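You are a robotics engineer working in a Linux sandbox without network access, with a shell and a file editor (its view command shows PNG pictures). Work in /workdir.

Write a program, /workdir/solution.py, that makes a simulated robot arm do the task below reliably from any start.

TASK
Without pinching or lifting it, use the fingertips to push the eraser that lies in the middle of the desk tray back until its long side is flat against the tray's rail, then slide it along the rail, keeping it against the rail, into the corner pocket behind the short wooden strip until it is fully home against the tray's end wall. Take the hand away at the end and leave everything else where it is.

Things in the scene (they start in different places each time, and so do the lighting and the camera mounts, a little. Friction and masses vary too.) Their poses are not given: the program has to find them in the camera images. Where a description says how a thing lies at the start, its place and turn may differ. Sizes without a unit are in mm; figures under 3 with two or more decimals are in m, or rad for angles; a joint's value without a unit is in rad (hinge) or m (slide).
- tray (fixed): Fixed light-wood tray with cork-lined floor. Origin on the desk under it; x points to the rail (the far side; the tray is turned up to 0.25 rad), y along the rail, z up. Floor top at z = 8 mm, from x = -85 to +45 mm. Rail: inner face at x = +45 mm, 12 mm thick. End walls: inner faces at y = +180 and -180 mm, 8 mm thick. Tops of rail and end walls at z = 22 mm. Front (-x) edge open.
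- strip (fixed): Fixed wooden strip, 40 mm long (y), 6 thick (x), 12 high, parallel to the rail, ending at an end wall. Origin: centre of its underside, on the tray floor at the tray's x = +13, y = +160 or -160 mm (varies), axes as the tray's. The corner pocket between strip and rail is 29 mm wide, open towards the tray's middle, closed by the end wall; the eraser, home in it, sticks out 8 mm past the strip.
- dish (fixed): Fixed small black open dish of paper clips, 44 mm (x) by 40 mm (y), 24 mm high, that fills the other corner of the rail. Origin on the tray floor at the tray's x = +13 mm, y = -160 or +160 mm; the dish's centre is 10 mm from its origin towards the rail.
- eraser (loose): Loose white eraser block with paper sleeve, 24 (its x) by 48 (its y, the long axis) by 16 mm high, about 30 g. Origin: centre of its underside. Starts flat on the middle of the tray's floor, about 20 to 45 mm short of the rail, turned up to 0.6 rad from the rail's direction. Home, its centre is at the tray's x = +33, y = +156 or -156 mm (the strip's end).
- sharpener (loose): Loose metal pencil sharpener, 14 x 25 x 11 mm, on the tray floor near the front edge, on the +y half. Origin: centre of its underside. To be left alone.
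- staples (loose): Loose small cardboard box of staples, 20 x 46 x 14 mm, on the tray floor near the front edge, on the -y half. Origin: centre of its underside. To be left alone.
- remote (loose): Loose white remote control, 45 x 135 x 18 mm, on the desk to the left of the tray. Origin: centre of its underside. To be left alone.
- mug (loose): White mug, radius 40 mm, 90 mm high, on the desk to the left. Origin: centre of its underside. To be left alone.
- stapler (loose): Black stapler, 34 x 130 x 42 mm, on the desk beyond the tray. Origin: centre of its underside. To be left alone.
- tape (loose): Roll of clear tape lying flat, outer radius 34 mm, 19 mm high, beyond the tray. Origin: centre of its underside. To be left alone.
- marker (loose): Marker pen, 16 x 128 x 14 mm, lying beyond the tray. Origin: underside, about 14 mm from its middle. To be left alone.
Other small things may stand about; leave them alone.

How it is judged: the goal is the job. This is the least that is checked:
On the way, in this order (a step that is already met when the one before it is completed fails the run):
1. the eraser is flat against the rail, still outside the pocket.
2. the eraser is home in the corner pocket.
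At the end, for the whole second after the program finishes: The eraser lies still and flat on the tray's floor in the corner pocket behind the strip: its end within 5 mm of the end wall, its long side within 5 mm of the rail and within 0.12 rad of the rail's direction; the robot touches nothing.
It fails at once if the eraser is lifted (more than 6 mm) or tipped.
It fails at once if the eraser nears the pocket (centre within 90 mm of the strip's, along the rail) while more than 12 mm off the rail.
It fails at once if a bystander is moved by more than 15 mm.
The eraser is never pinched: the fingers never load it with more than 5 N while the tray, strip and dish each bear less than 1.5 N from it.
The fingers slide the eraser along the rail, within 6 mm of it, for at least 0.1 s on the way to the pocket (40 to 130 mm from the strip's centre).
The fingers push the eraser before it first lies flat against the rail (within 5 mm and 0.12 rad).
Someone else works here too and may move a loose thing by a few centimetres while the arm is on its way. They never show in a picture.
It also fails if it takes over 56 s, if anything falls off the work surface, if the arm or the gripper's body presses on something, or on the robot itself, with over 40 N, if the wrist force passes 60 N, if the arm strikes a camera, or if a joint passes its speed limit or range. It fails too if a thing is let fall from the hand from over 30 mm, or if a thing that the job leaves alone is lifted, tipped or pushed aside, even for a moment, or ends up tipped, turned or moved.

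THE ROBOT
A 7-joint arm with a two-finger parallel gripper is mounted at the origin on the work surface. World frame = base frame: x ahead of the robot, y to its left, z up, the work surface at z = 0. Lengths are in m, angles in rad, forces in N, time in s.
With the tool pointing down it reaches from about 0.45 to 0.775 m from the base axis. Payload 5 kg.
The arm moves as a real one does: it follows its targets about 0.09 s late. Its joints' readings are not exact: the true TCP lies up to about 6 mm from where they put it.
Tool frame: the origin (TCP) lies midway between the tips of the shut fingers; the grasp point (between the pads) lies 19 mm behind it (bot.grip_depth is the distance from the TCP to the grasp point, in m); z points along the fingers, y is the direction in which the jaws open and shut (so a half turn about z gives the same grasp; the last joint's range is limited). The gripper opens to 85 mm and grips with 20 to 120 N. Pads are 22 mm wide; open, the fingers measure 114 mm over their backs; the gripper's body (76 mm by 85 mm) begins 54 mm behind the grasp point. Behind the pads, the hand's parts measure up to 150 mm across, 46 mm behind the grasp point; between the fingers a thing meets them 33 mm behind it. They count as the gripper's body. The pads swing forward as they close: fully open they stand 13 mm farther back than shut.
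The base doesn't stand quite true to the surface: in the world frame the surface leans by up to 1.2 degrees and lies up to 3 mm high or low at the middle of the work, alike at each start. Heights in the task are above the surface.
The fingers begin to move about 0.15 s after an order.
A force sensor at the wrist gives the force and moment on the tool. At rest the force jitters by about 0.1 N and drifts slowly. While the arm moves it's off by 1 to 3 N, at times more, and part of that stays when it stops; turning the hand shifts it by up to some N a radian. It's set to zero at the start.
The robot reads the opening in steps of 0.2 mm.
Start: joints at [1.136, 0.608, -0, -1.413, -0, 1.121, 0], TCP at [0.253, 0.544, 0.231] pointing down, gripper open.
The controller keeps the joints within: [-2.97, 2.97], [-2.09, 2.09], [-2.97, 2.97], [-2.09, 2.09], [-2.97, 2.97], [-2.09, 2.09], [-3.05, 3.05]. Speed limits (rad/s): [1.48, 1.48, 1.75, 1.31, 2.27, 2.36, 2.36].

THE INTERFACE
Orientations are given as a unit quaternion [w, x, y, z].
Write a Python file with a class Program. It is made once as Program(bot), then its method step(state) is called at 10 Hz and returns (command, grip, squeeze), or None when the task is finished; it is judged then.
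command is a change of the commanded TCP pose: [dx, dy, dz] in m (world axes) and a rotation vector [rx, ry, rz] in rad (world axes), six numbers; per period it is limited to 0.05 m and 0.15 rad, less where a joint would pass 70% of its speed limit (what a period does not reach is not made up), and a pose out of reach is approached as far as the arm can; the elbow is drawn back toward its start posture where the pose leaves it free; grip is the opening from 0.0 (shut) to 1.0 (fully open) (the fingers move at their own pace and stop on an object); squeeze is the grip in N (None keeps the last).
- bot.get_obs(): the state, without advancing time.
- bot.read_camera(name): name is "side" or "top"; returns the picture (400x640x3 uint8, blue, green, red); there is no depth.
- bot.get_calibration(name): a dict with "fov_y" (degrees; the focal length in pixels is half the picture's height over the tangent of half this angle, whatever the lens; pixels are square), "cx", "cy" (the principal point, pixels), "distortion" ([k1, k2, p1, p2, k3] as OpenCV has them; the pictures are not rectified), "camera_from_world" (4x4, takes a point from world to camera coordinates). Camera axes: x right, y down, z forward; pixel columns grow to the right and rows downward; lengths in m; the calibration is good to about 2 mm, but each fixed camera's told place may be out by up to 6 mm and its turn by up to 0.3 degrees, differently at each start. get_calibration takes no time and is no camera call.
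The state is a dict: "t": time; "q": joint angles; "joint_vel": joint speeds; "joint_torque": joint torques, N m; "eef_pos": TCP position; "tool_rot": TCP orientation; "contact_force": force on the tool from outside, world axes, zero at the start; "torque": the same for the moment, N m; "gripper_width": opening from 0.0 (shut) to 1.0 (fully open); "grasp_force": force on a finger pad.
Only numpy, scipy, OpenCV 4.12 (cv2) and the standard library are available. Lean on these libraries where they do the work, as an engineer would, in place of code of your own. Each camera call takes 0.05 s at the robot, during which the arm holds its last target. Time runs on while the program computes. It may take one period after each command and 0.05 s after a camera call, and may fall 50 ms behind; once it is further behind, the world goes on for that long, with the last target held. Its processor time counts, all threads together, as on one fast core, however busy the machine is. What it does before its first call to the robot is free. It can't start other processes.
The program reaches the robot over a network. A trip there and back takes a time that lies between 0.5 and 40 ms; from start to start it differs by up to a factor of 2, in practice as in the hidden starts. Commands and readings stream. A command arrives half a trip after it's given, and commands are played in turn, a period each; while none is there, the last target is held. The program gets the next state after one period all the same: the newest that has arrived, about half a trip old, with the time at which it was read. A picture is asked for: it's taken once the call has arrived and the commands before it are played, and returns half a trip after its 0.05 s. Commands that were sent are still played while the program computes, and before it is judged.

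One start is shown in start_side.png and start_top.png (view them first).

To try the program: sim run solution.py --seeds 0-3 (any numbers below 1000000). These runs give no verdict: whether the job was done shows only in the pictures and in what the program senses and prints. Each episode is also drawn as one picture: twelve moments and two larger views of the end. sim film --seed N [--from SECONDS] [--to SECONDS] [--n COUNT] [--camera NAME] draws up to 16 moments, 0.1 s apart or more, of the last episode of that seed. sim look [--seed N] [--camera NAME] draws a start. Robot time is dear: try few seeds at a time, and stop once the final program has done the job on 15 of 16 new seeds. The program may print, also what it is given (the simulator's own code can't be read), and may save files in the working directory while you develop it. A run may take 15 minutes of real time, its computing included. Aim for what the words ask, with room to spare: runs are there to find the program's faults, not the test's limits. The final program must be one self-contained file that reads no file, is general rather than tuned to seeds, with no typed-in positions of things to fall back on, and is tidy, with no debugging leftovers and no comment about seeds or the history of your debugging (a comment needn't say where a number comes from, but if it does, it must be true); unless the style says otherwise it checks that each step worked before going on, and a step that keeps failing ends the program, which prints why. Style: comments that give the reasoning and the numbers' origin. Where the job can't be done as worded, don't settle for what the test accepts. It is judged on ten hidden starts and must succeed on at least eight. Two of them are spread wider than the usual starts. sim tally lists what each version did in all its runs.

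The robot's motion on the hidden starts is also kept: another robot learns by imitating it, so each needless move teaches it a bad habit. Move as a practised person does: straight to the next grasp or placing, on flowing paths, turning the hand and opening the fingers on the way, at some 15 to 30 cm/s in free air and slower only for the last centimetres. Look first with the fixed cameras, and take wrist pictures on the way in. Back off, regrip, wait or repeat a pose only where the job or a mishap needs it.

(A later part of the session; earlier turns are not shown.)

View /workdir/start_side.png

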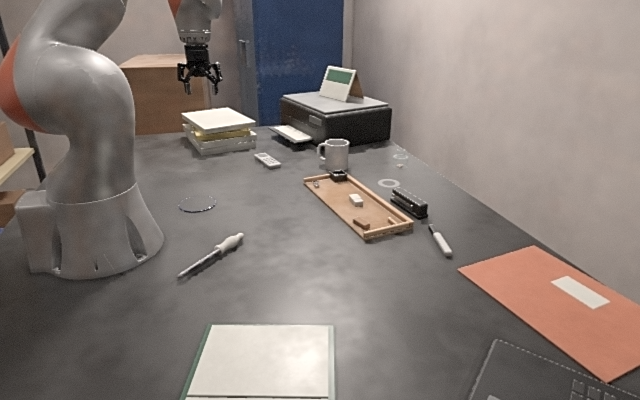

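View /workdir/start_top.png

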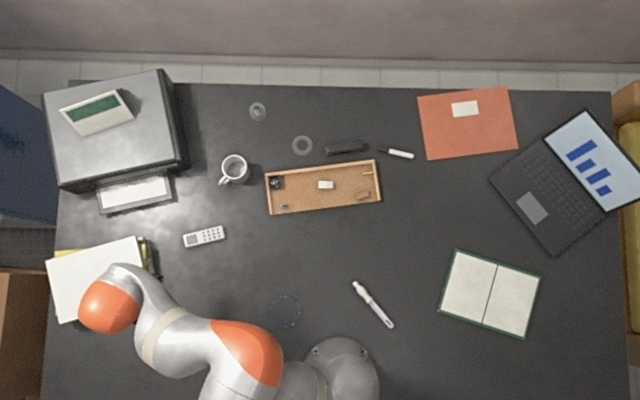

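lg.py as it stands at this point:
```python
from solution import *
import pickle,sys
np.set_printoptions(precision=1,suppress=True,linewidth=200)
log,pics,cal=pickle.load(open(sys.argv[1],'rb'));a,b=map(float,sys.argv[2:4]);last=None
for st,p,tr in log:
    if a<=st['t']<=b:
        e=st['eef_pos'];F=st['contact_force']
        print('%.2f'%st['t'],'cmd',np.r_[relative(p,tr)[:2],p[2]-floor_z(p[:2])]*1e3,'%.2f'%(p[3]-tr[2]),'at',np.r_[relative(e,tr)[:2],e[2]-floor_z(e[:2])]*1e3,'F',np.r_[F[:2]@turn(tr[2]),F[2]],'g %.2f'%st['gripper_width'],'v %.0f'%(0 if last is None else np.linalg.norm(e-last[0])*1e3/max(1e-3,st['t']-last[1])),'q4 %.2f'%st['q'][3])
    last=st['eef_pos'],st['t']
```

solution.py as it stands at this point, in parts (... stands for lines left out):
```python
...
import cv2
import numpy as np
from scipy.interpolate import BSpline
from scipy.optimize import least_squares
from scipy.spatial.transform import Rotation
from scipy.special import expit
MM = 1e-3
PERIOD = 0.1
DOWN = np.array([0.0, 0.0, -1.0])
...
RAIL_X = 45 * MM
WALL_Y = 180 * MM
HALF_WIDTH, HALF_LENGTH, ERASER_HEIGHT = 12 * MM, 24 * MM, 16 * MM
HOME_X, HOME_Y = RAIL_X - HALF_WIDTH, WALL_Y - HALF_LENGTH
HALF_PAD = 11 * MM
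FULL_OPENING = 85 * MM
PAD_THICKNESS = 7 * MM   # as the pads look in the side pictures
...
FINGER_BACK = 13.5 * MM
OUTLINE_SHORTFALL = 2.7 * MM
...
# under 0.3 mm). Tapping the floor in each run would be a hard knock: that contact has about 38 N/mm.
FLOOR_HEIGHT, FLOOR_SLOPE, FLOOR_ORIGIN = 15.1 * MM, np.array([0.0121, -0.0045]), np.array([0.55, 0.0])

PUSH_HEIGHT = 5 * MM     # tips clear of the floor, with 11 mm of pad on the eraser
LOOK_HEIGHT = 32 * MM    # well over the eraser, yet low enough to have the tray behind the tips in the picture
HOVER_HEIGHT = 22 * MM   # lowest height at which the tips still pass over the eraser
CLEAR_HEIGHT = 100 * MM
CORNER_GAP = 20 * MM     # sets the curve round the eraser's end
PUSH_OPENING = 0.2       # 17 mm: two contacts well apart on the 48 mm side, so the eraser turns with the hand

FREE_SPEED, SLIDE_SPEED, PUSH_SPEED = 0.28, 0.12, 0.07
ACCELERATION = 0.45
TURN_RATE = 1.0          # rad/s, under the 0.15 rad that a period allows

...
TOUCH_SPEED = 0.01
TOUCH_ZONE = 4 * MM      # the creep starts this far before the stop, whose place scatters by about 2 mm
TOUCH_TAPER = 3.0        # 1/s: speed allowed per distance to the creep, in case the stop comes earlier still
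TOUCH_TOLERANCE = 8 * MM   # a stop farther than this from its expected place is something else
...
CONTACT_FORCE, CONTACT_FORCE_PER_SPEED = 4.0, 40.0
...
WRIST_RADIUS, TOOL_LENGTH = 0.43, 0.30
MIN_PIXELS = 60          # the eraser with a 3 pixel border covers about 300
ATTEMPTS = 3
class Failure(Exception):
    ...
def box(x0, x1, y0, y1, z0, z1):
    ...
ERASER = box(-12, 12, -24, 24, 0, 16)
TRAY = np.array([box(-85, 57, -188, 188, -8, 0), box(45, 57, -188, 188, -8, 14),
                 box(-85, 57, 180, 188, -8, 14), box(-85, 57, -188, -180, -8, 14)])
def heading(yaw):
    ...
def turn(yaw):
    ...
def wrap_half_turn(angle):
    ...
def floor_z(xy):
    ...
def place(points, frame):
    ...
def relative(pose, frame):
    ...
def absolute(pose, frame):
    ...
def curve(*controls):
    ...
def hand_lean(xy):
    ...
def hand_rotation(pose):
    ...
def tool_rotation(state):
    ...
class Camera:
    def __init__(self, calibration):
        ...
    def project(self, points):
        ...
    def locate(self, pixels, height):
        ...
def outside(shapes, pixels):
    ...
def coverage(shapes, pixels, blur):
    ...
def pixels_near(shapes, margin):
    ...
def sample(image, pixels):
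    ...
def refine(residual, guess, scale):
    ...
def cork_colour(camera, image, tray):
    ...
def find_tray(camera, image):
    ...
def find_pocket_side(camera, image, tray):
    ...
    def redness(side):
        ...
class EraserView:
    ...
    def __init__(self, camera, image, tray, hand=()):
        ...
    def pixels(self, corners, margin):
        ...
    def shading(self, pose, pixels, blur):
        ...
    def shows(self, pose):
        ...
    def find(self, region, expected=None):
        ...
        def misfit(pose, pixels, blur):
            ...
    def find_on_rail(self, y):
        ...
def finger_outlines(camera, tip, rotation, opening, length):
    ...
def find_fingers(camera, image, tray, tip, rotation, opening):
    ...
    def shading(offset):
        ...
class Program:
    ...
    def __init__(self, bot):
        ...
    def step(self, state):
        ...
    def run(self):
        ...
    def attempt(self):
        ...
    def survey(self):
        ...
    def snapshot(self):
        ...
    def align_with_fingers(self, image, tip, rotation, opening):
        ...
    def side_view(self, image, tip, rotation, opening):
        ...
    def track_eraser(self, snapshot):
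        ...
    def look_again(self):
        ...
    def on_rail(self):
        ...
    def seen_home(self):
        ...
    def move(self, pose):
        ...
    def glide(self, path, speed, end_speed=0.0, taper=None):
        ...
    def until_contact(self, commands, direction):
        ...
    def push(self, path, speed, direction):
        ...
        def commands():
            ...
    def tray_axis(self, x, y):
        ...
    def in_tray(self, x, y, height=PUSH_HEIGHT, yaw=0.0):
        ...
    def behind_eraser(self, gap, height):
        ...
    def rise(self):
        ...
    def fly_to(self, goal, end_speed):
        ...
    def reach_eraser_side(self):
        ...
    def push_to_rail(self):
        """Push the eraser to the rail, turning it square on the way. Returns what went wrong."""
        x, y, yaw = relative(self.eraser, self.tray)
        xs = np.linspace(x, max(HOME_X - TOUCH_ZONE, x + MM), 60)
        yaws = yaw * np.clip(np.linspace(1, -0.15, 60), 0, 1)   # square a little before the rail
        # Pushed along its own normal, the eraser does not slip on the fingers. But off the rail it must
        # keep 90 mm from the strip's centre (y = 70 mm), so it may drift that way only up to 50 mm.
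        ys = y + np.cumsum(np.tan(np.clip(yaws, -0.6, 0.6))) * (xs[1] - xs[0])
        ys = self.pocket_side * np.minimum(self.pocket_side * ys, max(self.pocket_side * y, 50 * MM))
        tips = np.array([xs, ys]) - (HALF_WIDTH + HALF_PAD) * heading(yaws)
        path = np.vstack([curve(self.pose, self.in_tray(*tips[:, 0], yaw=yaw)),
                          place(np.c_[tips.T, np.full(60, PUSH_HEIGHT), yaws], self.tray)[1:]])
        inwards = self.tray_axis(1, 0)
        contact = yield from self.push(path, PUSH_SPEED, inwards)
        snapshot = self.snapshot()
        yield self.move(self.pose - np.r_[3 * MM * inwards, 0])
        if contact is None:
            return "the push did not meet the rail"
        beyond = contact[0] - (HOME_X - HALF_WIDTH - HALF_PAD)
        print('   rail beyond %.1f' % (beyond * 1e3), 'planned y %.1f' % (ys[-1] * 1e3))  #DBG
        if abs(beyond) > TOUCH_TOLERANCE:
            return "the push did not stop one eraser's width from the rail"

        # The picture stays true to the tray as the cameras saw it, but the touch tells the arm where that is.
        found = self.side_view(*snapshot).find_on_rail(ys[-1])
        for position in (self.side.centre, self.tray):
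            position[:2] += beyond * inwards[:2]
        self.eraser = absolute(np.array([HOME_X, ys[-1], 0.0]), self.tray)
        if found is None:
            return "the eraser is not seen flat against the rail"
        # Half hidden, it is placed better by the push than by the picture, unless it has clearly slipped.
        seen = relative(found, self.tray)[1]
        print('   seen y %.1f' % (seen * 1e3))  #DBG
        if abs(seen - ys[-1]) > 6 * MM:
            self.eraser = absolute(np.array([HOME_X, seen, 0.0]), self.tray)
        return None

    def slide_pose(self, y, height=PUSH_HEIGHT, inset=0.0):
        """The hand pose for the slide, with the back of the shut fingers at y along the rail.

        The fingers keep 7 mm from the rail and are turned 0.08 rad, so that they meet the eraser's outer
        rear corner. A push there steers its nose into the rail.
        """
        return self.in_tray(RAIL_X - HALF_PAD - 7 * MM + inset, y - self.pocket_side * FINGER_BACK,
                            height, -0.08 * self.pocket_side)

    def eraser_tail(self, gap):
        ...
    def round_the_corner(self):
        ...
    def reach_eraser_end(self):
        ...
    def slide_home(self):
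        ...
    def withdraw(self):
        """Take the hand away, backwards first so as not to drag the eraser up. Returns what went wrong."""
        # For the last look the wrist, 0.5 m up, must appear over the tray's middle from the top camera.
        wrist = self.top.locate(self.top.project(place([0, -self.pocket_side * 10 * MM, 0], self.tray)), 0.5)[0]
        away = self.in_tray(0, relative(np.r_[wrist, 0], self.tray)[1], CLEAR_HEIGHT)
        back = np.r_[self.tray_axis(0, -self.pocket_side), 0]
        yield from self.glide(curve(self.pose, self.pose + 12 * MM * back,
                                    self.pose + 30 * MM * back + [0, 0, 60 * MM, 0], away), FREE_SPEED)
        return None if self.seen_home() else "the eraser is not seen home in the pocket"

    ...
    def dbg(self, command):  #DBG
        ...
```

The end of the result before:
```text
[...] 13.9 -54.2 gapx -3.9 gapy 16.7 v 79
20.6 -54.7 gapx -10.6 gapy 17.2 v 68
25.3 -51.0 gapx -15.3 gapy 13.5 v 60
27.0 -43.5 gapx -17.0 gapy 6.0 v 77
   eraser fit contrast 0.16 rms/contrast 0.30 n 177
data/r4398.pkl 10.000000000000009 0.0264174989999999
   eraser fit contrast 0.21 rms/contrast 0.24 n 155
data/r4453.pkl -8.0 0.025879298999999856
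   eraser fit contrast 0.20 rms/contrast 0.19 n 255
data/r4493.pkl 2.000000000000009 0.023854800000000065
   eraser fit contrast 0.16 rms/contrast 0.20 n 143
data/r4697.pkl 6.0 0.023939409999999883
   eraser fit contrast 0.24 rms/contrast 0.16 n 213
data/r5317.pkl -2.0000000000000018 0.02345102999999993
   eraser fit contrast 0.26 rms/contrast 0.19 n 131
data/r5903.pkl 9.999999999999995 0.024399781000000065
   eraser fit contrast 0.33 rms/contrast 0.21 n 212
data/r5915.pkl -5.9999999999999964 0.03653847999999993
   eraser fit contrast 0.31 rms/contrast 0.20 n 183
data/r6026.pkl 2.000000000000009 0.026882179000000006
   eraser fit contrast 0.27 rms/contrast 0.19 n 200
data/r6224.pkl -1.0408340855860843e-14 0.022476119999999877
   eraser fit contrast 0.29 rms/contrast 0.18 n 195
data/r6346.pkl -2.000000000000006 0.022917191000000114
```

```bash
cd /workdir; python3 - <<'E'
s=open('solution.py').read()
i=s.index("        # The picture stays true");j=s.index("    def slide_pose")
s=s[:i]+'''        found = self.side_view(*snapshot).find_on_rail(ys[-1])
        if found is None:
            return "the eraser is not seen flat against the rail"
        # Push and picture may disagree on its place by some 10 mm; the hand goes round the one farther back.
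        y = min(ys[-1], relative(found, self.tray)[1], key=lambda value: self.pocket_side * value)
        print('   seen y %.1f' % (relative(found, self.tray)[1] * 1e3))  #DBG
        # The touch tells where the rail is better than the cameras do.
        for position in (self.side.centre, self.tray):
            position[:2] += beyond * inwards[:2]
        self.eraser = absolute(np.array([HOME_X, y, 0.0]), self.tray)
        return None

'''+s[j:]
s=s.replace("CORNER_GAP = 20 * MM     # sets the curve round the eraser's end","CORNER_GAP = 18 * MM     # the curve round the eraser's end then clears its corner by about 10 mm")
open('solution.py','w').write(s)
E
rm data/r*; sim run solution.py --seeds 0-9 | grep -v -e drawn  -e printed
```

```text
seed 0: ran (11.35 s)
  peaks (forces smoothed over 0.04 s; joint_speed as a share of its limit): {'wrist_N': 15.03, 'joint_speed': 0.39}
       eraser fit contrast 0.49 rms/contrast 0.06 n 274
       eraser fit contrast 0.32 rms/contrast 0.09 n 350
    tray [ 0.449  0.046 -0.248] eraser [  0.68 -28.27  -0.38] side 1 cam [ 6.220e+00  1.198e+01 -1.000e-02]
       finger fit [0.12 1.62] contrast 0.78 rms/contrast 0.19
       hand-eye [ -1.4 -10.1]
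       eraser fit contrast 0.27 rms/contrast 0.11 n 342
       t 3.2 eraser [  1.42 -26.49  -0.35]
       rail beyond 0.4 planned y -30.8
       eraser fit contrast 0.23 rms/contrast 0.17 n 240
       seen y -26.8
       wall beyond -1.2
       eraser fit contrast 0.37 rms/contrast 0.14 n 248
       final 32.2 156.8 0.019
    The eraser is home.
seed 1: ran (11.57 s)
  peaks (forces smoothed over 0.04 s; joint_speed as a share of its limit): {'wrist_N': 13.8, 'joint_speed': 0.41}
       eraser fit contrast 0.38 rms/contrast 0.06 n 270
       eraser fit contrast 0.28 rms/contrast 0.11 n 281
    tray [0.445 0.161 0.224] eraser [-6.53 18.28 -0.06] side -1 cam [-3.12 31.75  0.08]
       finger fit [1.48 2.2 ] contrast 0.83 rms/contrast 0.18
       hand-eye [  1.2 -16.9]
       eraser fit contrast 0.29 rms/contrast 0.12 n 248
       t 2.8 eraser [-5.75 21.31 -0.09]
       rail beyond 4.4 planned y 19.9
       eraser fit contrast 0.19 rms/contrast 0.25 n 165
       seen y 11.9
       wall beyond -0.3
       eraser fit contrast 0.29 rms/contrast 0.13 n 248
       final 32.6 -154.5 0.009
    The eraser is home.
seed 2: ran (11.39 s)
  peaks (forces smoothed over 0.04 s; joint_speed as a share of its limit): {'wrist_N': 16.23, 'joint_speed': 0.31}
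       eraser fit contrast 0.42 rms/contrast 0.05 n 275
       eraser fit contrast 0.29 rms/contrast 0.10 n 295
    tray [ 0.622  0.049 -0.203] eraser [-5.66 11.11  0.15] side -1 cam [8.05 2.83 0.03]
       finger fit [ 0.61 -0.49] contrast 0.85 rms/contrast 0.16
       hand-eye [2.6 2.6]
       eraser fit contrast 0.31 rms/contrast 0.12 n 282
       t 3.3 eraser [-5.54 10.36  0.14]
       rail beyond 1.3 planned y 12.5
       eraser fit contrast 0.25 rms/contrast 0.20 n 207
       seen y 12.5
       wall beyond -2.6
       eraser fit contrast 0.23 rms/contrast 0.21 n 261
       final 31.1 -154.3 0.017
    The eraser is home.
seed 3: ran (11.63 s)
  peaks (forces smoothed over 0.04 s; joint_speed as a share of its limit): {'wrist_N': 12.45, 'joint_speed': 0.37}
       eraser fit contrast 0.48 rms/contrast 0.06 n 269
       eraser fit contrast 0.36 rms/contrast 0.09 n 415
    tray [ 0.592 -0.071  0.043] eraser [-6.52  4.05  0.54] side 1 cam [5.43 8.91 0.05]
       finger fit [0.75 2.57] contrast 0.70 rms/contrast 0.29
       hand-eye [ -2.9 -13.1]
       eraser fit contrast 0.42 rms/contrast 0.08 n 282
       t 3.7 eraser [-6.1  3.7  0.5]
       rail beyond 0.6 planned y 11.8
       eraser fit contrast 0.35 rms/contrast 0.20 n 219
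       seen y 7.8
       wall beyond -1.2
       eraser fit contrast 0.40 rms/contrast 0.17 n 252
       final 32.0 155.9 -0.006
    The eraser is home.
seed 4: ran (16.02 s)
  peaks (forces smoothed over 0.04 s; joint_speed as a share of its limit): {'wrist_N': 12.79, 'joint_speed': 0.35}
       eraser fit contrast 0.50 rms/contrast 0.06 n 271
       eraser fit contrast 0.37 rms/contrast 0.06 n 275
    tray [ 0.532  0.056 -0.217] eraser [-5.96 19.69 -0.16] side -1 cam [ 0.45  9.27 -0.02]
       finger fit [-0.99  1.88] contrast 0.55 rms/contrast 0.15
       hand-eye [ -5.4 -11.9]
       eraser fit contrast 0.30 rms/contrast 0.07 n 276
       t 3.1 eraser [-5.82 20.03 -0.15]
       rail beyond 0.8 planned y 17.7
       eraser fit contrast 0.24 rms/contrast 0.16 n 211
       seen y 15.7
       wall beyond 1.4
       eraser fit contrast 0.43 rms/contrast 0.13 n 268
       final 31.3 -151.5 0.050
    Mishap: the eraser is not seen home in the pocket
       eraser fit contrast 0.40 rms/contrast 0.14 n 353
       t 10.4 eraser [  33.67 -153.39    0.  ]
       wall beyond 1.4
       eraser fit contrast 0.43 rms/contrast 0.13 n 267
       final 31.3 -151.5 0.050
    The eraser is home.
seed 5: ran (10.9 s)
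  peaks (forces smoothed over 0.04 s; joint_speed as a share of its limit): {'wrist_N': 11.31, 'joint_speed': 0.41}
       eraser fit contrast 0.40 rms/contrast 0.05 n 273
       eraser fit contrast 0.30 rms/contrast 0.08 n 288
    tray [ 0.44   0.155 -0.111] eraser [-6.11 26.9   0.41] side 1 cam [ 2.42 -1.26  0.01]
       finger fit [-0.82 -0.71] contrast 0.76 rms/contrast 0.17
       hand-eye [-1.3  6.2]
       eraser fit contrast 0.33 rms/contrast 0.09 n 275
       t 2.7 eraser [-5.52 25.84  0.38]
       rail beyond 0.6 planned y 31.8
       eraser fit contrast 0.16 rms/contrast 0.30 n 180
       seen y 41.8
       wall beyond 2.5
       eraser fit contrast 0.30 rms/contrast 0.17 n 248
       final 33.3 156.1 0.004
    The eraser is home.
seed 6: ran (11.42 s)
  peaks (forces smoothed over 0.04 s; joint_speed as a share of its limit): {'wrist_N': 18.8, 'joint_speed': 0.34}
       eraser fit contrast 0.41 rms/contrast 0.05 n 275
       eraser fit contrast 0.38 rms/contrast 0.10 n 359
    tray [ 0.603 -0.045 -0.061] eraser [-12.21  28.81   0.34] side 1 cam [-0.69 -2.26  0.03]
       finger fit [0.53 0.26] contrast 0.90 rms/contrast 0.14
       hand-eye [ 0.9 -1.8]
       eraser fit contrast 0.36 rms/contrast 0.13 n 306
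       t 3.5 eraser [-12.28  28.13   0.37]
       rail beyond 1.2 planned y 35.0
       eraser fit contrast 0.26 rms/contrast 0.21 n 197
       seen y 35.0
       wall beyond -0.3
       eraser fit contrast 0.37 rms/contrast 0.13 n 251
       final 30.9 156.6 -0.016
    The eraser is home.
seed 7: ran (11.63 s)
  peaks (forces smoothed over 0.04 s; joint_speed as a share of its limit): {'wrist_N': 13.19, 'joint_speed': 0.32}
       eraser fit contrast 0.45 rms/contrast 0.06 n 278
       eraser fit contrast 0.30 rms/contrast 0.08 n 300
    tray [ 0.635  0.029 -0.131] eraser [-8.88 -3.56  0.06] side 1 cam [8.64 3.43 0.03]
       finger fit [-1.81  0.75] contrast 0.76 rms/contrast 0.13
       hand-eye [-6.2 -3. ]
       eraser fit contrast 0.30 rms/contrast 0.09 n 296
       t 3.4 eraser [-8.72 -3.94  0.05]
       rail beyond 0.5 planned y -3.2
       eraser fit contrast 0.29 rms/contrast 0.17 n 194
       seen y -3.2
       wall beyond 0.5
       eraser fit contrast 0.39 rms/contrast 0.15 n 254
       final 31.9 155.2 -0.017
    The eraser is home.
seed 8: ran (11.44 s)
  peaks (forces smoothed over 0.04 s; joint_speed as a share of its limit): {'wrist_N': 7.48, 'joint_speed': 0.38}
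       eraser fit contrast 0.39 rms/contrast 0.06 n 280
       eraser fit contrast 0.27 rms/contrast 0.06 n 315
    tray [0.47  0.062 0.143] eraser [ -9.18 -17.32  -0.09] side -1 cam [ 3.17 13.69  0.02]
       finger fit [1.13 2.31] contrast 0.60 rms/contrast 0.18
       hand-eye [  0.4 -14.3]
       eraser fit contrast 0.20 rms/contrast 0.15 n 299
       t 3.2 eraser [ -7.1  -15.78  -0.15]
       rail beyond 2.8 planned y -18.2
       eraser fit contrast 0.16 rms/contrast 0.20 n 165
       seen y -12.2
       wall beyond -1.2
       eraser fit contrast 0.32 rms/contrast 0.14 n 254
       final 32.0 -154.7 0.005
    The eraser is home.
seed 9: ran (12.65 s)
  peaks (forces smoothed over 0.04 s; joint_speed as a share of its limit): {'wrist_N': 10.72, 'joint_speed': 0.36}
       eraser fit contrast 0.42 rms/contrast 0.06 n 271
       eraser fit contrast 0.28 rms/contrast 0.08 n 411
    tray [ 0.59  -0.088  0.136] eraser [-12.37  21.3    0.35] side -1 cam [15.04  9.79  0.07]
       finger fit [-1.34  1.45] contrast 0.67 rms/contrast 0.19
       hand-eye [-5.1 -6.2]
       eraser fit contrast 0.28 rms/contrast 0.10 n 329
       t 3.7 eraser [-11.58  20.5    0.3 ]
       rail beyond 2.7 planned y 25.9
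       eraser fit contrast 0.20 rms/contrast 0.24 n 202
       seen y 23.9
       wall beyond 0.7
       eraser fit contrast 0.30 rms/contrast 0.14 n 254
       final 32.3 -154.3 0.010
    The eraser is home.
10 run
```

```bash
cd /workdir; cat > t9.py <<'E'
from solution import *
import pickle,glob
L=[]
for f in sorted(glob.glob('data/r*.pkl')):
    log,pics,cal=pickle.load(open(f,'rb'));im,tr=[p for p in pics if len(p)==2][0];cam=Camera(cal['top'])
    side=np.sign(relative(log[-25][1],tr)[1])
    e=EraserView(cam,im,tr).find(box(25,40,side*140,side*170,16,16));print(f,relative(e,tr)*1e3)
    u,v=cam.project(place([.03,side*.16,0],tr)).astype(int);o=[u-15,v-15];k=12
    c=cv2.resize(im[v-15:v+15,u-15:u+15],None,fx=k,fy=k,interpolation=cv2.INTER_CUBIC)
    for q,col in[(place(ERASER,e)[1::2],(0,255,0))]+[(place(b,tr)[1::2],(255,0,0)) for b in TRAY[1:]]:cv2.polylines(c,[cv2.convexHull(((cam.project(q)-o+.5)*k).astype(np.int32))],True,col)
    L.append(c)
L=L[:10]
cv2.imwrite('pics/t.png',np.vstack([np.hstack(L[i:i+5]) for i in range(0,len(L),5)]))
E
python3 t9.py | grep data; python3 lg.py data/r6346.pkl 2.8 12
```

View /workdir/pics/t.png

```text
data/r4398.pkl [ 33.26789991 156.09070904   4.47069585]
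data/r4453.pkl [  32.599249   -154.4751845     9.15139273]
data/r4493.pkl [ 32.24595293 156.81348465  19.2851998 ]
data/r4697.pkl [  31.96466841 -154.72101285    4.83759791]
data/r5317.pkl [  31.27313548 -151.45183073   49.8490755 ]
data/r5903.pkl [  32.30372775 -154.2768586     9.83268069]
data/r5915.pkl [ 32.03215804 155.88200997  -5.93143686]
data/r6026.pkl [ 30.94633789 156.64000628 -15.97246189]
data/r6224.pkl [  31.1179799  -154.2808295    16.73063168]
data/r6346.pkl [ 31.92519259 155.23757708 -17.34582305]
2.83 cmd [-45.9  -5.6  37.8] 0.06 at [-49.9  -0.9  61.6] F [ 0.7 -1.4 -0.7] g 0.20 v 186 q4 -1.58
2.92 cmd [-45.8  -5.8  32. ] 0.06 at [-47.1  -4.4  47.8] F [-0.4 -1.2 -0.8] g 0.20 v 144 q4 -1.57
3.02 cmd [-45.8  -5.8  28.7] 0.06 at [-46.2  -5.6  38. ] F [-0.  -0.8 -0.8] g 0.20 v 99 q4 -1.57
3.12 cmd [-45.8  -5.8  25.3] 0.06 at [-45.9  -5.8  32.1] F [ 0.1 -0.7 -0.6] g 0.20 v 59 q4 -1.57
3.29 cmd [-51.6  -9.5  22. ] 0.06 at [-51.6  -9.5  28.1] F [ 0.1 -0.9  0.6] g 0.20 v 24 q4 -1.57
3.39 cmd [-48.3  -8.   16.5] 0.05 at [-51.6  -9.5  25.1] F [-0.3 -0.6  0.2] g 0.20 v 29 q4 -1.57
3.49 cmd [-43.7  -6.4  10.2] 0.05 at [-50.9  -9.2  21.4] F [-0.6 -0.7  0.7] g 0.20 v 38 q4 -1.56
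3.59 cmd [-37.7  -5.3   5. ] 0.05 at [-47.8  -7.9  16. ] F [-0.7 -0.   0.1] g 0.20 v 63 q4 -1.55
3.69 cmd [-30.8  -4.9   5. ] 0.05 at [-43.1  -6.4  10. ] F [-0.2 -0.6 -0.1] g 0.20 v 77 q4 -1.53
3.79 cmd [-23.9  -4.4   5. ] 0.04 at [-37.2  -5.4   5.7] F [-0.6 -0.3 -1. ] g 0.20 v 73 q4 -1.51
3.89 cmd [-17.  -4.   5.] 0.03 at [-30.4  -4.9   5. ] F [-0.8 -0.4  0.9] g 0.20 v 69 q4 -1.49
3.99 cmd [-10.4  -3.6   5. ] 0.02 at [-23.5  -4.4   5. ] F [ 0.7 -0.2 -0.2] g 0.20 v 70 q4 -1.46
4.09 cmd [-5.3 -3.4  5. ] 0.01 at [-16.6  -4.    5. ] F [-0.4 -0.4 -0.6] g 0.20 v 69 q4 -1.44
4.19 cmd [-1.6 -3.2  5. ] 0.00 at [-10.3  -3.6   5. ] F [ 0.  -1.   0.1] g 0.20 v 63 q4 -1.41
4.29 cmd [ 1.2 -3.2  5. ] 0.00 at [-5.3 -3.4  5. ] F [ 0.  -0.3  0.4] g 0.20 v 50 q4 -1.40
4.39 cmd [ 3.3 -3.2  5. ] 0.00 at [-1.6 -3.2  5. ] F [-0.1 -0.2  0.1] g 0.20 v 37 q4 -1.38
4.49 cmd [ 4.8 -3.2  5. ] 0.00 at [ 1.2 -3.2  5. ] F [ 0.5 -0.   0.1] g 0.20 v 28 q4 -1.37
4.59 cmd [ 6.  -3.2  5. ] 0.00 at [ 3.3 -3.2  5. ] F [-0.4 -0.2  0.1] g 0.20 v 21 q4 -1.36
4.69 cmd [ 7.  -3.2  5. ] 0.00 at [ 4.8 -3.2  5. ] F [-0.2 -0.3  0.5] g 0.20 v 15 q4 -1.36
4.79 cmd [ 8.  -3.2  5. ] 0.00 at [ 6.  -3.2  5. ] F [-0.5 -0.5  0.7] g 0.20 v 12 q4 -1.35
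4.89 cmd [ 9.  -3.2  5. ] 0.00 at [ 7.1 -3.1  5. ] F [-0.4 -0.4  0.7] g 0.20 v 10 q4 -1.35
4.99 cmd [10.  -3.2  5. ] 0.00 at [ 8.1 -3.2  5. ] F [-0.4 -0.3  0.8] g 0.20 v 10 q4 -1.35
5.09 cmd [11.  -3.2  5. ] 0.00 at [ 9.1 -3.1  5. ] F [-0.5 -0.2  0.7] g 0.20 v 10 q4 -1.34
5.19 cmd [12.  -3.2  5. ] 0.00 at [10.1 -3.2  5. ] F [-0.4 -0.4  0.4] g 0.20 v 10 q4 -1.34
5.29 cmd [ 7.5 -3.1  4.9] 0.00 at [10.5 -3.1  4.9] F [-10.4  -0.1   5.6] g 0.20 v 5 q4 -1.33
5.39 cmd [ 4.5 -3.1  4.9] 0.00 at [10.2 -3.1  4.9] F [-2.4 -0.2  3.1] g 0.20 v 3 q4 -1.33
5.56 cmd [ 3.7 -8.3  4.9] -0.00 at [ 6.5 -3.1  4.9] F [-0.1 -0.2 -0.2] g 0.20 v 19 q4 -1.35
5.66 cmd [  3.1 -17.9   5. ] -0.00 at [ 4.3 -4.   4.9] F [-0.3  0.6 -0.3] g 0.20 v 24 q4 -1.36
5.76 cmd [  2.8 -29.7   5. ] -0.00 at [ 3.6 -9.4  4.9] F [-0.2  0.9  0.1] g 0.16 v 54 q4 -1.36
5.86 cmd [  3.7 -41.6   5. ] -0.01 at [  3.1 -18.9   5. ] F [-0.6  0.5  1. ] g 0.00 v 95 q4 -1.37
5.96 cmd [  7.  -50.5   5. ] -0.02 at [  3.1 -30.5   5. ] F [-0.8 -0.7 -0.1] g 0.00 v 116 q4 -1.38
6.06 cmd [ 13.1 -55.4   5. ] -0.04 at [  4.3 -41.8   5. ] F [-0.9 -0.5 -0.7] g 0.00 v 114 q4 -1.38
6.16 cmd [ 20.3 -56.3   5. ] -0.06 at [  7.9 -50.4   5. ] F [-0.3 -1.   0.1] g 0.00 v 93 q4 -1.37
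6.26 cmd [ 25.2 -53.2   5. ] -0.07 at [ 13.8 -55.    5. ] F [-0.4 -0.6  0.6] g 0.00 v 75 q4 -1.35
6.36 cmd [ 27.  -46.7   5. ] -0.08 at [ 20.4 -55.6   5. ] F [-0.3 -0.7  0.6] g 0.00 v 66 q4 -1.32
6.46 cmd [ 27.1 -37.7   5. ] -0.08 at [ 24.9 -52.4   5. ] F [ 0.6 -1.4 -0.1] g 0.00 v 55 q4 -1.30
6.56 cmd [ 27.3 -25.8   5. ] -0.08 at [ 26.8 -45.8   5. ] F [ 0.2 -0.7  0.3] g 0.00 v 69 q4 -1.29
6.66 cmd [ 27.4 -13.9   5. ] -0.08 at [ 27.1 -36.7   5. ] F [ 0.5 -1.   0.8] g 0.00 v 91 q4 -1.29
6.76 cmd [27.6 -2.   5. ] -0.08 at [ 27.3 -25.1   5. ] F [ 0.3 -1.6  0. ] g 0.00 v 116 q4 -1.28
6.86 cmd [27.7 10.   5. ] -0.08 at [ 27.5 -13.2   5. ] F [ 0.5 -0.6  0.4] g 0.00 v 119 q4 -1.27
6.96 cmd [27.9 21.9  5. ] -0.08 at [27.6 -1.2  5. ] F [-0.9 -1.4  0.4] g 0.00 v 119 q4 -1.26
7.06 cmd [28.  33.9  5. ] -0.08 at [27.7 10.7  5. ] F [-1.  -0.9  0.6] g 0.00 v 119 q4 -1.26
7.16 cmd [28.1 45.8  5. ] -0.08 at [27.9 22.7  5. ] F [-0.5 -0.6 -0. ] g 0.00 v 119 q4 -1.24
7.26 cmd [28.3 57.7  5. ] -0.08 at [28.  34.6  5. ] F [-0.1 -0.7  0.2] g 0.00 v 119 q4 -1.23
7.36 cmd [28.4 69.7  5. ] -0.08 at [28.2 46.5  5. ] F [ 0.1 -0.1 -0.2] g -0.00 v 119 q4 -1.22
7.46 cmd [28.6 81.4  5. ] -0.08 at [28.3 58.5  5. ] F [-0.3 -0.6 -0.2] g -0.00 v 119 q4 -1.21
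7.56 cmd [28.7 90.8  5. ] -0.08 at [28.5 70.4  5. ] F [ 0.1 -0.4  0.2] g -0.00 v 119 q4 -1.19
7.66 cmd [28.8 97.8  5. ] -0.08 at [28.6 81.8  5. ] F [-0.1  0.7 -0.2] g -0.00 v 114 q4 -1.18
7.76 cmd [ 28.9 103.    5. ] -0.08 at [28.7 91.   5. ] F [-0.5 -0.  -0. ] g -0.00 v 92 q4 -1.17
7.86 cmd [ 28.9 106.8   5. ] -0.08 at [28.8 97.9  5. ] F [ 0.1 -0.1  0.7] g -0.00 v 69 q4 -1.16
7.96 cmd [ 28.9 109.7   5. ] -0.08 at [ 28.8 103.1   5. ] F [-0.4 -0.4  0.5] g -0.00 v 51 q4 -1.15
8.06 cmd [ 29.  111.8   5. ] -0.08 at [ 28.9 106.9   5. ] F [-0.5 -0.5  0.3] g -0.00 v 38 q4 -1.15
8.16 cmd [ 29.  113.3   5. ] -0.08 at [ 28.9 109.7   5. ] F [-0.7 -0.5 -0.1] g -0.00 v 28 q4 -1.14
8.26 cmd [ 29.  114.5   5. ] -0.08 at [ 28.9 111.8   5. ] F [-0.4 -1.2  0.1] g -0.00 v 21 q4 -1.14
8.36 cmd [ 29.  115.5   5. ] -0.08 at [ 29.  113.3   5. ] F [ 0.1 -0.9 -0.1] g -0.00 v 16 q4 -1.14
8.46 cmd [ 29.  116.5   5. ] -0.08 at [ 29.  114.5   5. ] F [-0.1 -0.8  0.2] g -0.00 v 12 q4 -1.13
8.56 cmd [ 29.  117.5   5. ] -0.08 at [ 29.  115.5   5. ] F [-0.  -0.9  0.4] g -0.00 v 10 q4 -1.13
8.66 cmd [ 29.  118.5   5. ] -0.08 at [ 29.  116.5   5. ] F [-0.1 -0.9  0.2] g -0.00 v 10 q4 -1.13
8.76 cmd [ 29.  119.5   5. ] -0.08 at [ 29.  117.5   5. ] F [-0.2 -1.1  0.4] g -0.00 v 10 q4 -1.13
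8.86 cmd [ 29.  120.5   5. ] -0.08 at [ 29.  118.5   5. ] F [-0.7 -3.   0.4] g -0.00 v 10 q4 -1.13
8.96 cmd [ 28.9 116.    4.9] -0.08 at [ 28.9 119.    4.9] F [-1.  -9.2  1.3] g -0.00 v 5 q4 -1.13
9.06 cmd [ 28.9 113.6   5.6] -0.08 at [ 28.9 118.6   4.9] F [-0.6 -4.5  1.4] g -0.00 v 4 q4 -1.13
9.16 cmd [ 28.8 108.6  10.2] -0.08 at [ 28.9 116.    5.1] F [ 0.3 -0.4 -0.4] g 0.00 v 26 q4 -1.13
9.26 cmd [ 28.1 101.7  18.7] -0.08 at [ 28.7 112.9   6.4] F [-0.3 -0.1 -1.8] g 0.00 v 34 q4 -1.14
9.36 cmd [26.7 92.3 30.6] -0.07 at [ 28.5 107.9  11.2] F [-0.3 -0.1 -1. ] g 0.00 v 70 q4 -1.15
9.46 cmd [24.2 79.3 45. ] -0.07 at [ 27.8 100.8  19.9] F [-0.2 -0.2 -1.4] g 0.00 v 113 q4 -1.16
9.56 cmd [20.1 62.  60.7] -0.06 at [26.4 91.  31.9] F [ 0.5  1.3 -0.2] g 0.00 v 155 q4 -1.18
9.66 cmd [14.9 42.6 74.8] -0.04 at [23.7 77.7 46.2] F [ 0.1  1.3 -0.2] g 0.00 v 198 q4 -1.21
9.76 cmd [10.1 25.7 84.8] -0.03 at [19.8 60.5 61.5] F [ 0.6  0.2 -0.4] g 0.00 v 233 q4 -1.25
9.86 cmd [ 6.1 11.8 91.7] -0.02 at [14.9 41.8 75. ] F [0.4 0.5 1. ] g 0.00 v 236 q4 -1.28
9.96 cmd [ 3.   1.4 96.2] -0.01 at [10.2 25.1 84.9] F [ 0.2 -1.5  1.2] g 0.00 v 200 q4 -1.31
10.06 cmd [ 0.9 -5.3 98.8] -0.00 at [ 6.2 11.5 91.7] F [-0.2 -0.6  0.2] g 0.00 v 157 q4 -1.34
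10.16 cmd [ -0.   -8.3 100. ] 0.00 at [ 3.1  1.4 96.2] F [-0.2 -1.4  0.2] g 0.00 v 115 q4 -1.36
10.26 cmd [ -0.   -8.3 100. ] 0.00 at [ 1.1 -5.1 98.8] F [-0.5 -0.6 -0. ] g 0.00 v 72 q4 -1.37
```

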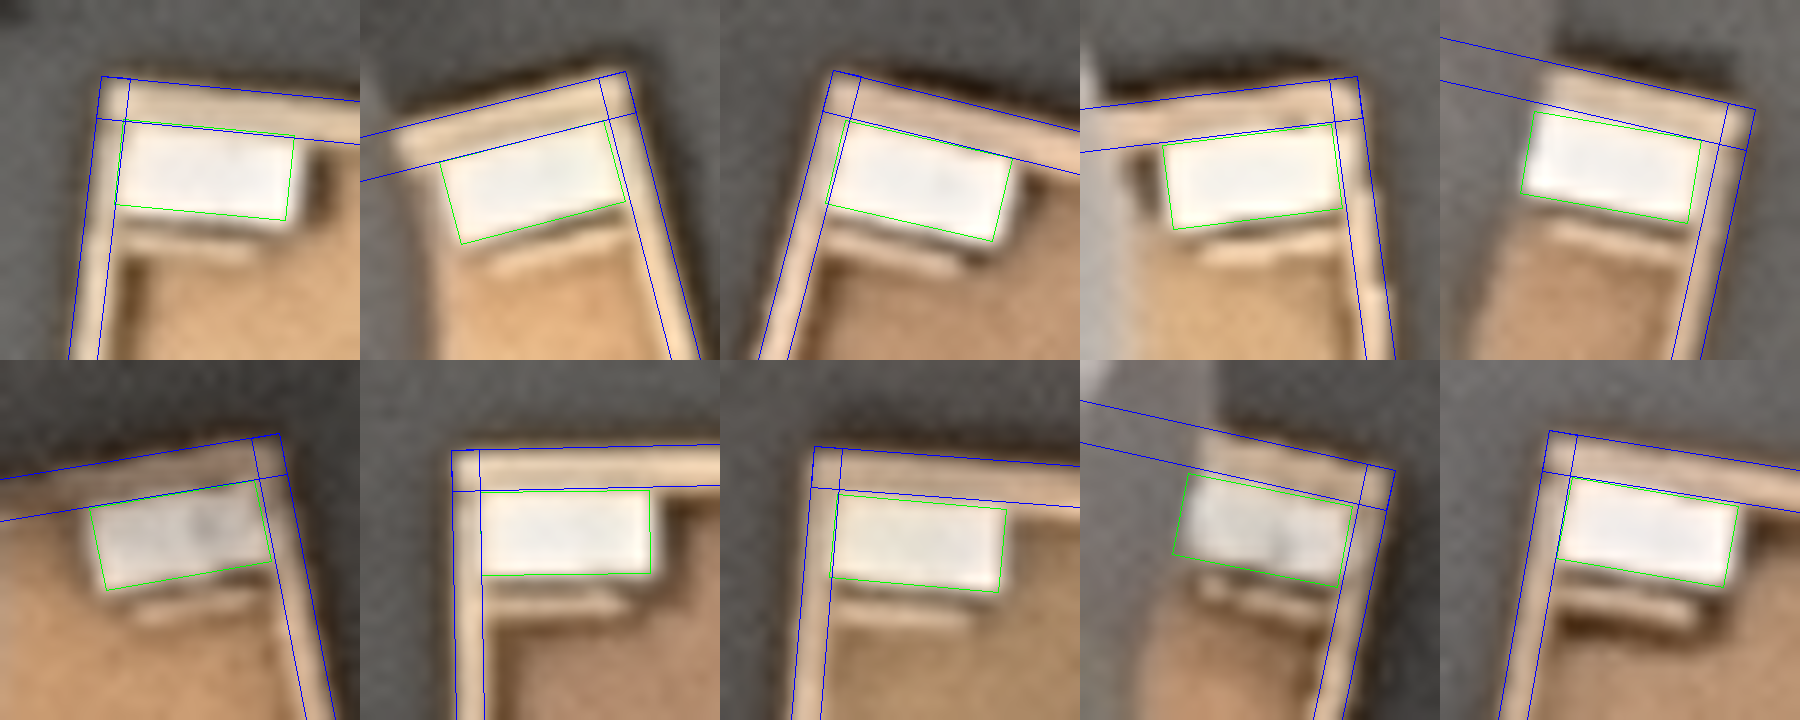

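```bash
cd /workdir; python3 - <<'E'
s=open('solution.py').read()
a='''        # For the last look the wrist, 0.5 m up, must appear over the tray's middle from the top camera.
        wrist = self.top.locate(self.top.project(place([0, -self.pocket_side * 10 * MM, 0], self.tray)), 0.5)[0]
'''
assert a in s
s=s.replace(a,'''        # For the last look the wrist, 0.5 m up, must appear near the tray's middle from the top camera,
        # somewhat towards +y, as it bulges the other way.
        middle = place([0, (15 - 20 * self.pocket_side) * MM, 0], self.tray)
        wrist = self.top.locate(self.top.project(middle), 0.5)[0]
''')
open('solution.py','w').write(s)
s+='''
Base=Program
class Program(Base):
    def survey(self):
        Base.survey(self)
        r=np.random.default_rng(int(self.tray[0]*1e3));a=r.uniform(0,6.28)
        d=np.r_[.035*heading(a),r.uniform(-.4,.4)];print('   FAKE',(d*[1e3,1e3,1]).round(2))
        self.eraser=self.eraser+np.r_[turn(self.tray[2])@d[:2],d[2]]
    def slide_home(self):
        g=Base.slide_home(self);i=0;self.mid=[]
        while True:
            try:c=next(g)
            except StopIteration as e:
                import pickle;pickle.dump((self.mid,self.bot.get_calibration('side'),self.side.centre,self.tray,self.pocket_side),open('data/m%d.pkl'%int(self.tray_from_top[0]*1e4),'wb'));return e.value
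            yield c;i+=1
            if i in(3,6,9,12):self.mid.append(self.snapshot())
'''
open('dist.py','w').write(s)
E
rm data/r*; sim run dist.py --seeds 10-17 | grep -v -e drawn  -e printed
```

```text
seed 10: ran (12.5 s)
  peaks (forces smoothed over 0.04 s; joint_speed as a share of its limit): {'wrist_N': 20.99, 'joint_speed': 0.38}
       eraser fit contrast 0.37 rms/contrast 0.05 n 274
       eraser fit contrast 0.27 rms/contrast 0.09 n 426
    tray [ 0.597 -0.136 -0.179] eraser [-3.2  13.92  0.52] side 1 cam [-0.   -1.34  0.04]
       FAKE [-22.31 -26.97  -0.14]
       finger fit [-0.48 -0.97] contrast 0.58 rms/contrast 0.14
       hand-eye [0.2 4.4]
       eraser fit contrast 0.27 rms/contrast 0.11 n 418
       t 3.9 eraser [-4.35 14.29  0.44]
       rail beyond 2.1 planned y 21.1
       eraser fit contrast 0.19 rms/contrast 0.17 n 269
       seen y 17.1
       wall beyond -0.5
       eraser fit contrast 0.30 rms/contrast 0.15 n 250
       final 31.9 154.8 0.023
    The eraser is home.
seed 11: ran (12.91 s)
  peaks (forces smoothed over 0.04 s; joint_speed as a share of its limit): {'wrist_N': 11.46, 'joint_speed': 0.36}
       eraser fit contrast 0.44 rms/contrast 0.06 n 274
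       eraser fit contrast 0.31 rms/contrast 0.10 n 391
    tray [ 0.546 -0.107 -0.235] eraser [ -1.4  -14.51   0.35] side 1 cam [-8.76 -2.98  0.02]
       FAKE [34.93 -2.17 -0.06]
       finger fit [ 0.84 -0.4 ] contrast 0.60 rms/contrast 0.21
       hand-eye [2.5 1.3]
       eraser fit contrast 0.31 rms/contrast 0.11 n 318
       t 3.8 eraser [ -2.28 -14.51   0.3 ]
       rail beyond 2.7 planned y -10.3
       eraser fit contrast 0.18 rms/contrast 0.25 n 250
       seen y -8.3
       wall beyond -1.6
       eraser fit contrast 0.32 rms/contrast 0.17 n 231
       final 34.2 155.8 -0.023
    The eraser is home.
seed 12: ran (11.6 s)
  peaks (forces smoothed over 0.04 s; joint_speed as a share of its limit): {'wrist_N': 12.24, 'joint_speed': 0.41}
       eraser fit contrast 0.42 rms/contrast 0.05 n 273
       eraser fit contrast 0.29 rms/contrast 0.07 n 257
    tray [ 0.533  0.174 -0.163] eraser [ -9.56 -14.92  -0.06] side 1 cam [11.26  5.75 -0.03]
       FAKE [  8.68 -33.91  -0.19]
       finger fit [-3.41  0.89] contrast 0.67 rms/contrast 0.16
       hand-eye [-10.6  -2.7]
       eraser fit contrast 0.29 rms/contrast 0.09 n 249
       t 2.9 eraser [ -9.74 -15.2   -0.08]
       rail beyond -0.3 planned y -16.5
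       eraser fit contrast 0.28 rms/contrast 0.15 n 183
       seen y -12.5
       wall beyond -2.6
       eraser fit contrast 0.39 rms/contrast 0.10 n 244
       final 33.8 155.8 0.012
    The eraser is home.
seed 13: ran (12.19 s)
  peaks (forces smoothed over 0.04 s; joint_speed as a share of its limit): {'wrist_N': 9.0, 'joint_speed': 0.37}
       eraser fit contrast 0.40 rms/contrast 0.05 n 273
       eraser fit contrast 0.28 rms/contrast 0.08 n 300
    tray [ 0.536  0.003 -0.119] eraser [-11.09  -2.86  -0.11] side -1 cam [10.63  8.09  0.  ]
       FAKE [ -1.65 -34.96  -0.37]
       finger fit [-0.75  0.47] contrast 0.83 rms/contrast 0.16
       hand-eye [-2.5 -2. ]
       eraser fit contrast 0.32 rms/contrast 0.11 n 280
       t 3.4 eraser [-10.98  -2.3   -0.15]
       rail beyond 0.7 planned y -5.0
       eraser fit contrast 0.24 rms/contrast 0.21 n 223
       seen y -5.0
       wall beyond -2.3
       eraser fit contrast 0.24 rms/contrast 0.12 n 247
       final 32.5 -156.0 0.018
    The eraser is home.
seed 14: ran (13.19 s)
  peaks (forces smoothed over 0.04 s; joint_speed as a share of its limit): {'wrist_N': 13.62, 'joint_speed': 0.46}
       eraser fit contrast 0.44 rms/contrast 0.06 n 273
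       eraser fit contrast 0.39 rms/contrast 0.10 n 388
    tray [ 0.447 -0.084  0.185] eraser [-2.09 15.15  0.02] side -1 cam [ 2.17 17.    0.05]
       FAKE [-34.56  -5.5   -0.38]
       finger fit [-0.63  3.13] contrast 0.92 rms/contrast 0.11
       hand-eye [ -4.  -14.6]
       eraser fit contrast 0.39 rms/contrast 0.12 n 388
       t 3.6 eraser [-2.   14.92 -0.05]
       rail beyond -0.6 planned y 14.2
       eraser fit contrast 0.37 rms/contrast 0.19 n 226
       seen y 14.2
       wall beyond 2.8
       eraser fit contrast 0.36 rms/contrast 0.15 n 244
       final 33.4 -156.4 -0.005
    The eraser is home.
seed 15: ran (12.0 s)
  peaks (forces smoothed over 0.04 s; joint_speed as a share of its limit): {'wrist_N': 17.83, 'joint_speed': 0.42}
       eraser fit contrast 0.45 rms/contrast 0.05 n 272
       eraser fit contrast 0.33 rms/contrast 0.11 n 278
    tray [ 0.527  0.17  -0.226] eraser [-3.48 26.18  0.47] side 1 cam [ 0.83 19.03  0.1 ]
       FAKE [-18.57  29.67  -0.36]
       finger fit [-0.28  1.35] contrast 0.77 rms/contrast 0.17
       hand-eye [ -3.  -10.4]
       eraser fit contrast 0.33 rms/contrast 0.13 n 260
       t 2.7 eraser [-3.83 26.57  0.31]
       rail beyond 0.1 planned y 31.2
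       eraser fit contrast 0.28 rms/contrast 0.24 n 190
       seen y 31.2
       wall beyond 3.2
       eraser fit contrast 0.40 rms/contrast 0.12 n 238
       final 33.5 156.3 -0.014
    The eraser is home.
seed 16: ran (12.68 s)
  peaks (forces smoothed over 0.04 s; joint_speed as a share of its limit): {'wrist_N': 11.0, 'joint_speed': 0.4}
       eraser fit contrast 0.45 rms/contrast 0.06 n 273
       eraser fit contrast 0.33 rms/contrast 0.07 n 332
    tray [ 0.654  0.037 -0.078] eraser [-9.72 12.    0.59] side -1 cam [ 0.41 -0.74  0.07]
       FAKE [-26.28  23.12   0.08]
       finger fit [0.02 1.04] contrast 0.44 rms/contrast 0.24
       hand-eye [-2.1 -7.1]
       eraser fit contrast 0.33 rms/contrast 0.07 n 340
       t 3.4 eraser [-9.34 12.22  0.57]
       rail beyond 1.7 planned y 22.5
       eraser fit contrast 0.27 rms/contrast 0.16 n 164
       seen y 24.5
       wall beyond 1.7
       eraser fit contrast 0.40 rms/contrast 0.14 n 253
       final 32.4 -155.7 0.025
    The eraser is home.
seed 17: ran (12.07 s)
  peaks (forces smoothed over 0.04 s; joint_speed as a share of its limit): {'wrist_N': 10.32, 'joint_speed': 0.35}
       eraser fit contrast 0.38 rms/contrast 0.06 n 272
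       eraser fit contrast 0.33 rms/contrast 0.08 n 310
    tray [ 0.563  0.006 -0.067] eraser [-10.6   29.21  -0.55] side 1 cam [-2.22 16.41 -0.04]
       FAKE [-34.53   5.73   0.04]
       finger fit [-1.36  1.12] contrast 0.85 rms/contrast 0.20
       hand-eye [-5.3 -6.2]
       eraser fit contrast 0.40 rms/contrast 0.09 n 314
       t 3.2 eraser [-9.69 31.22 -0.52]
       rail beyond 0.7 planned y 21.9
       eraser fit contrast 0.20 rms/contrast 0.29 n 156
       seen y 37.9
       wall beyond 0.7
       eraser fit contrast 0.32 rms/contrast 0.12 n 250
       final 32.2 156.0 0.013
    The eraser is home.
8 run
```

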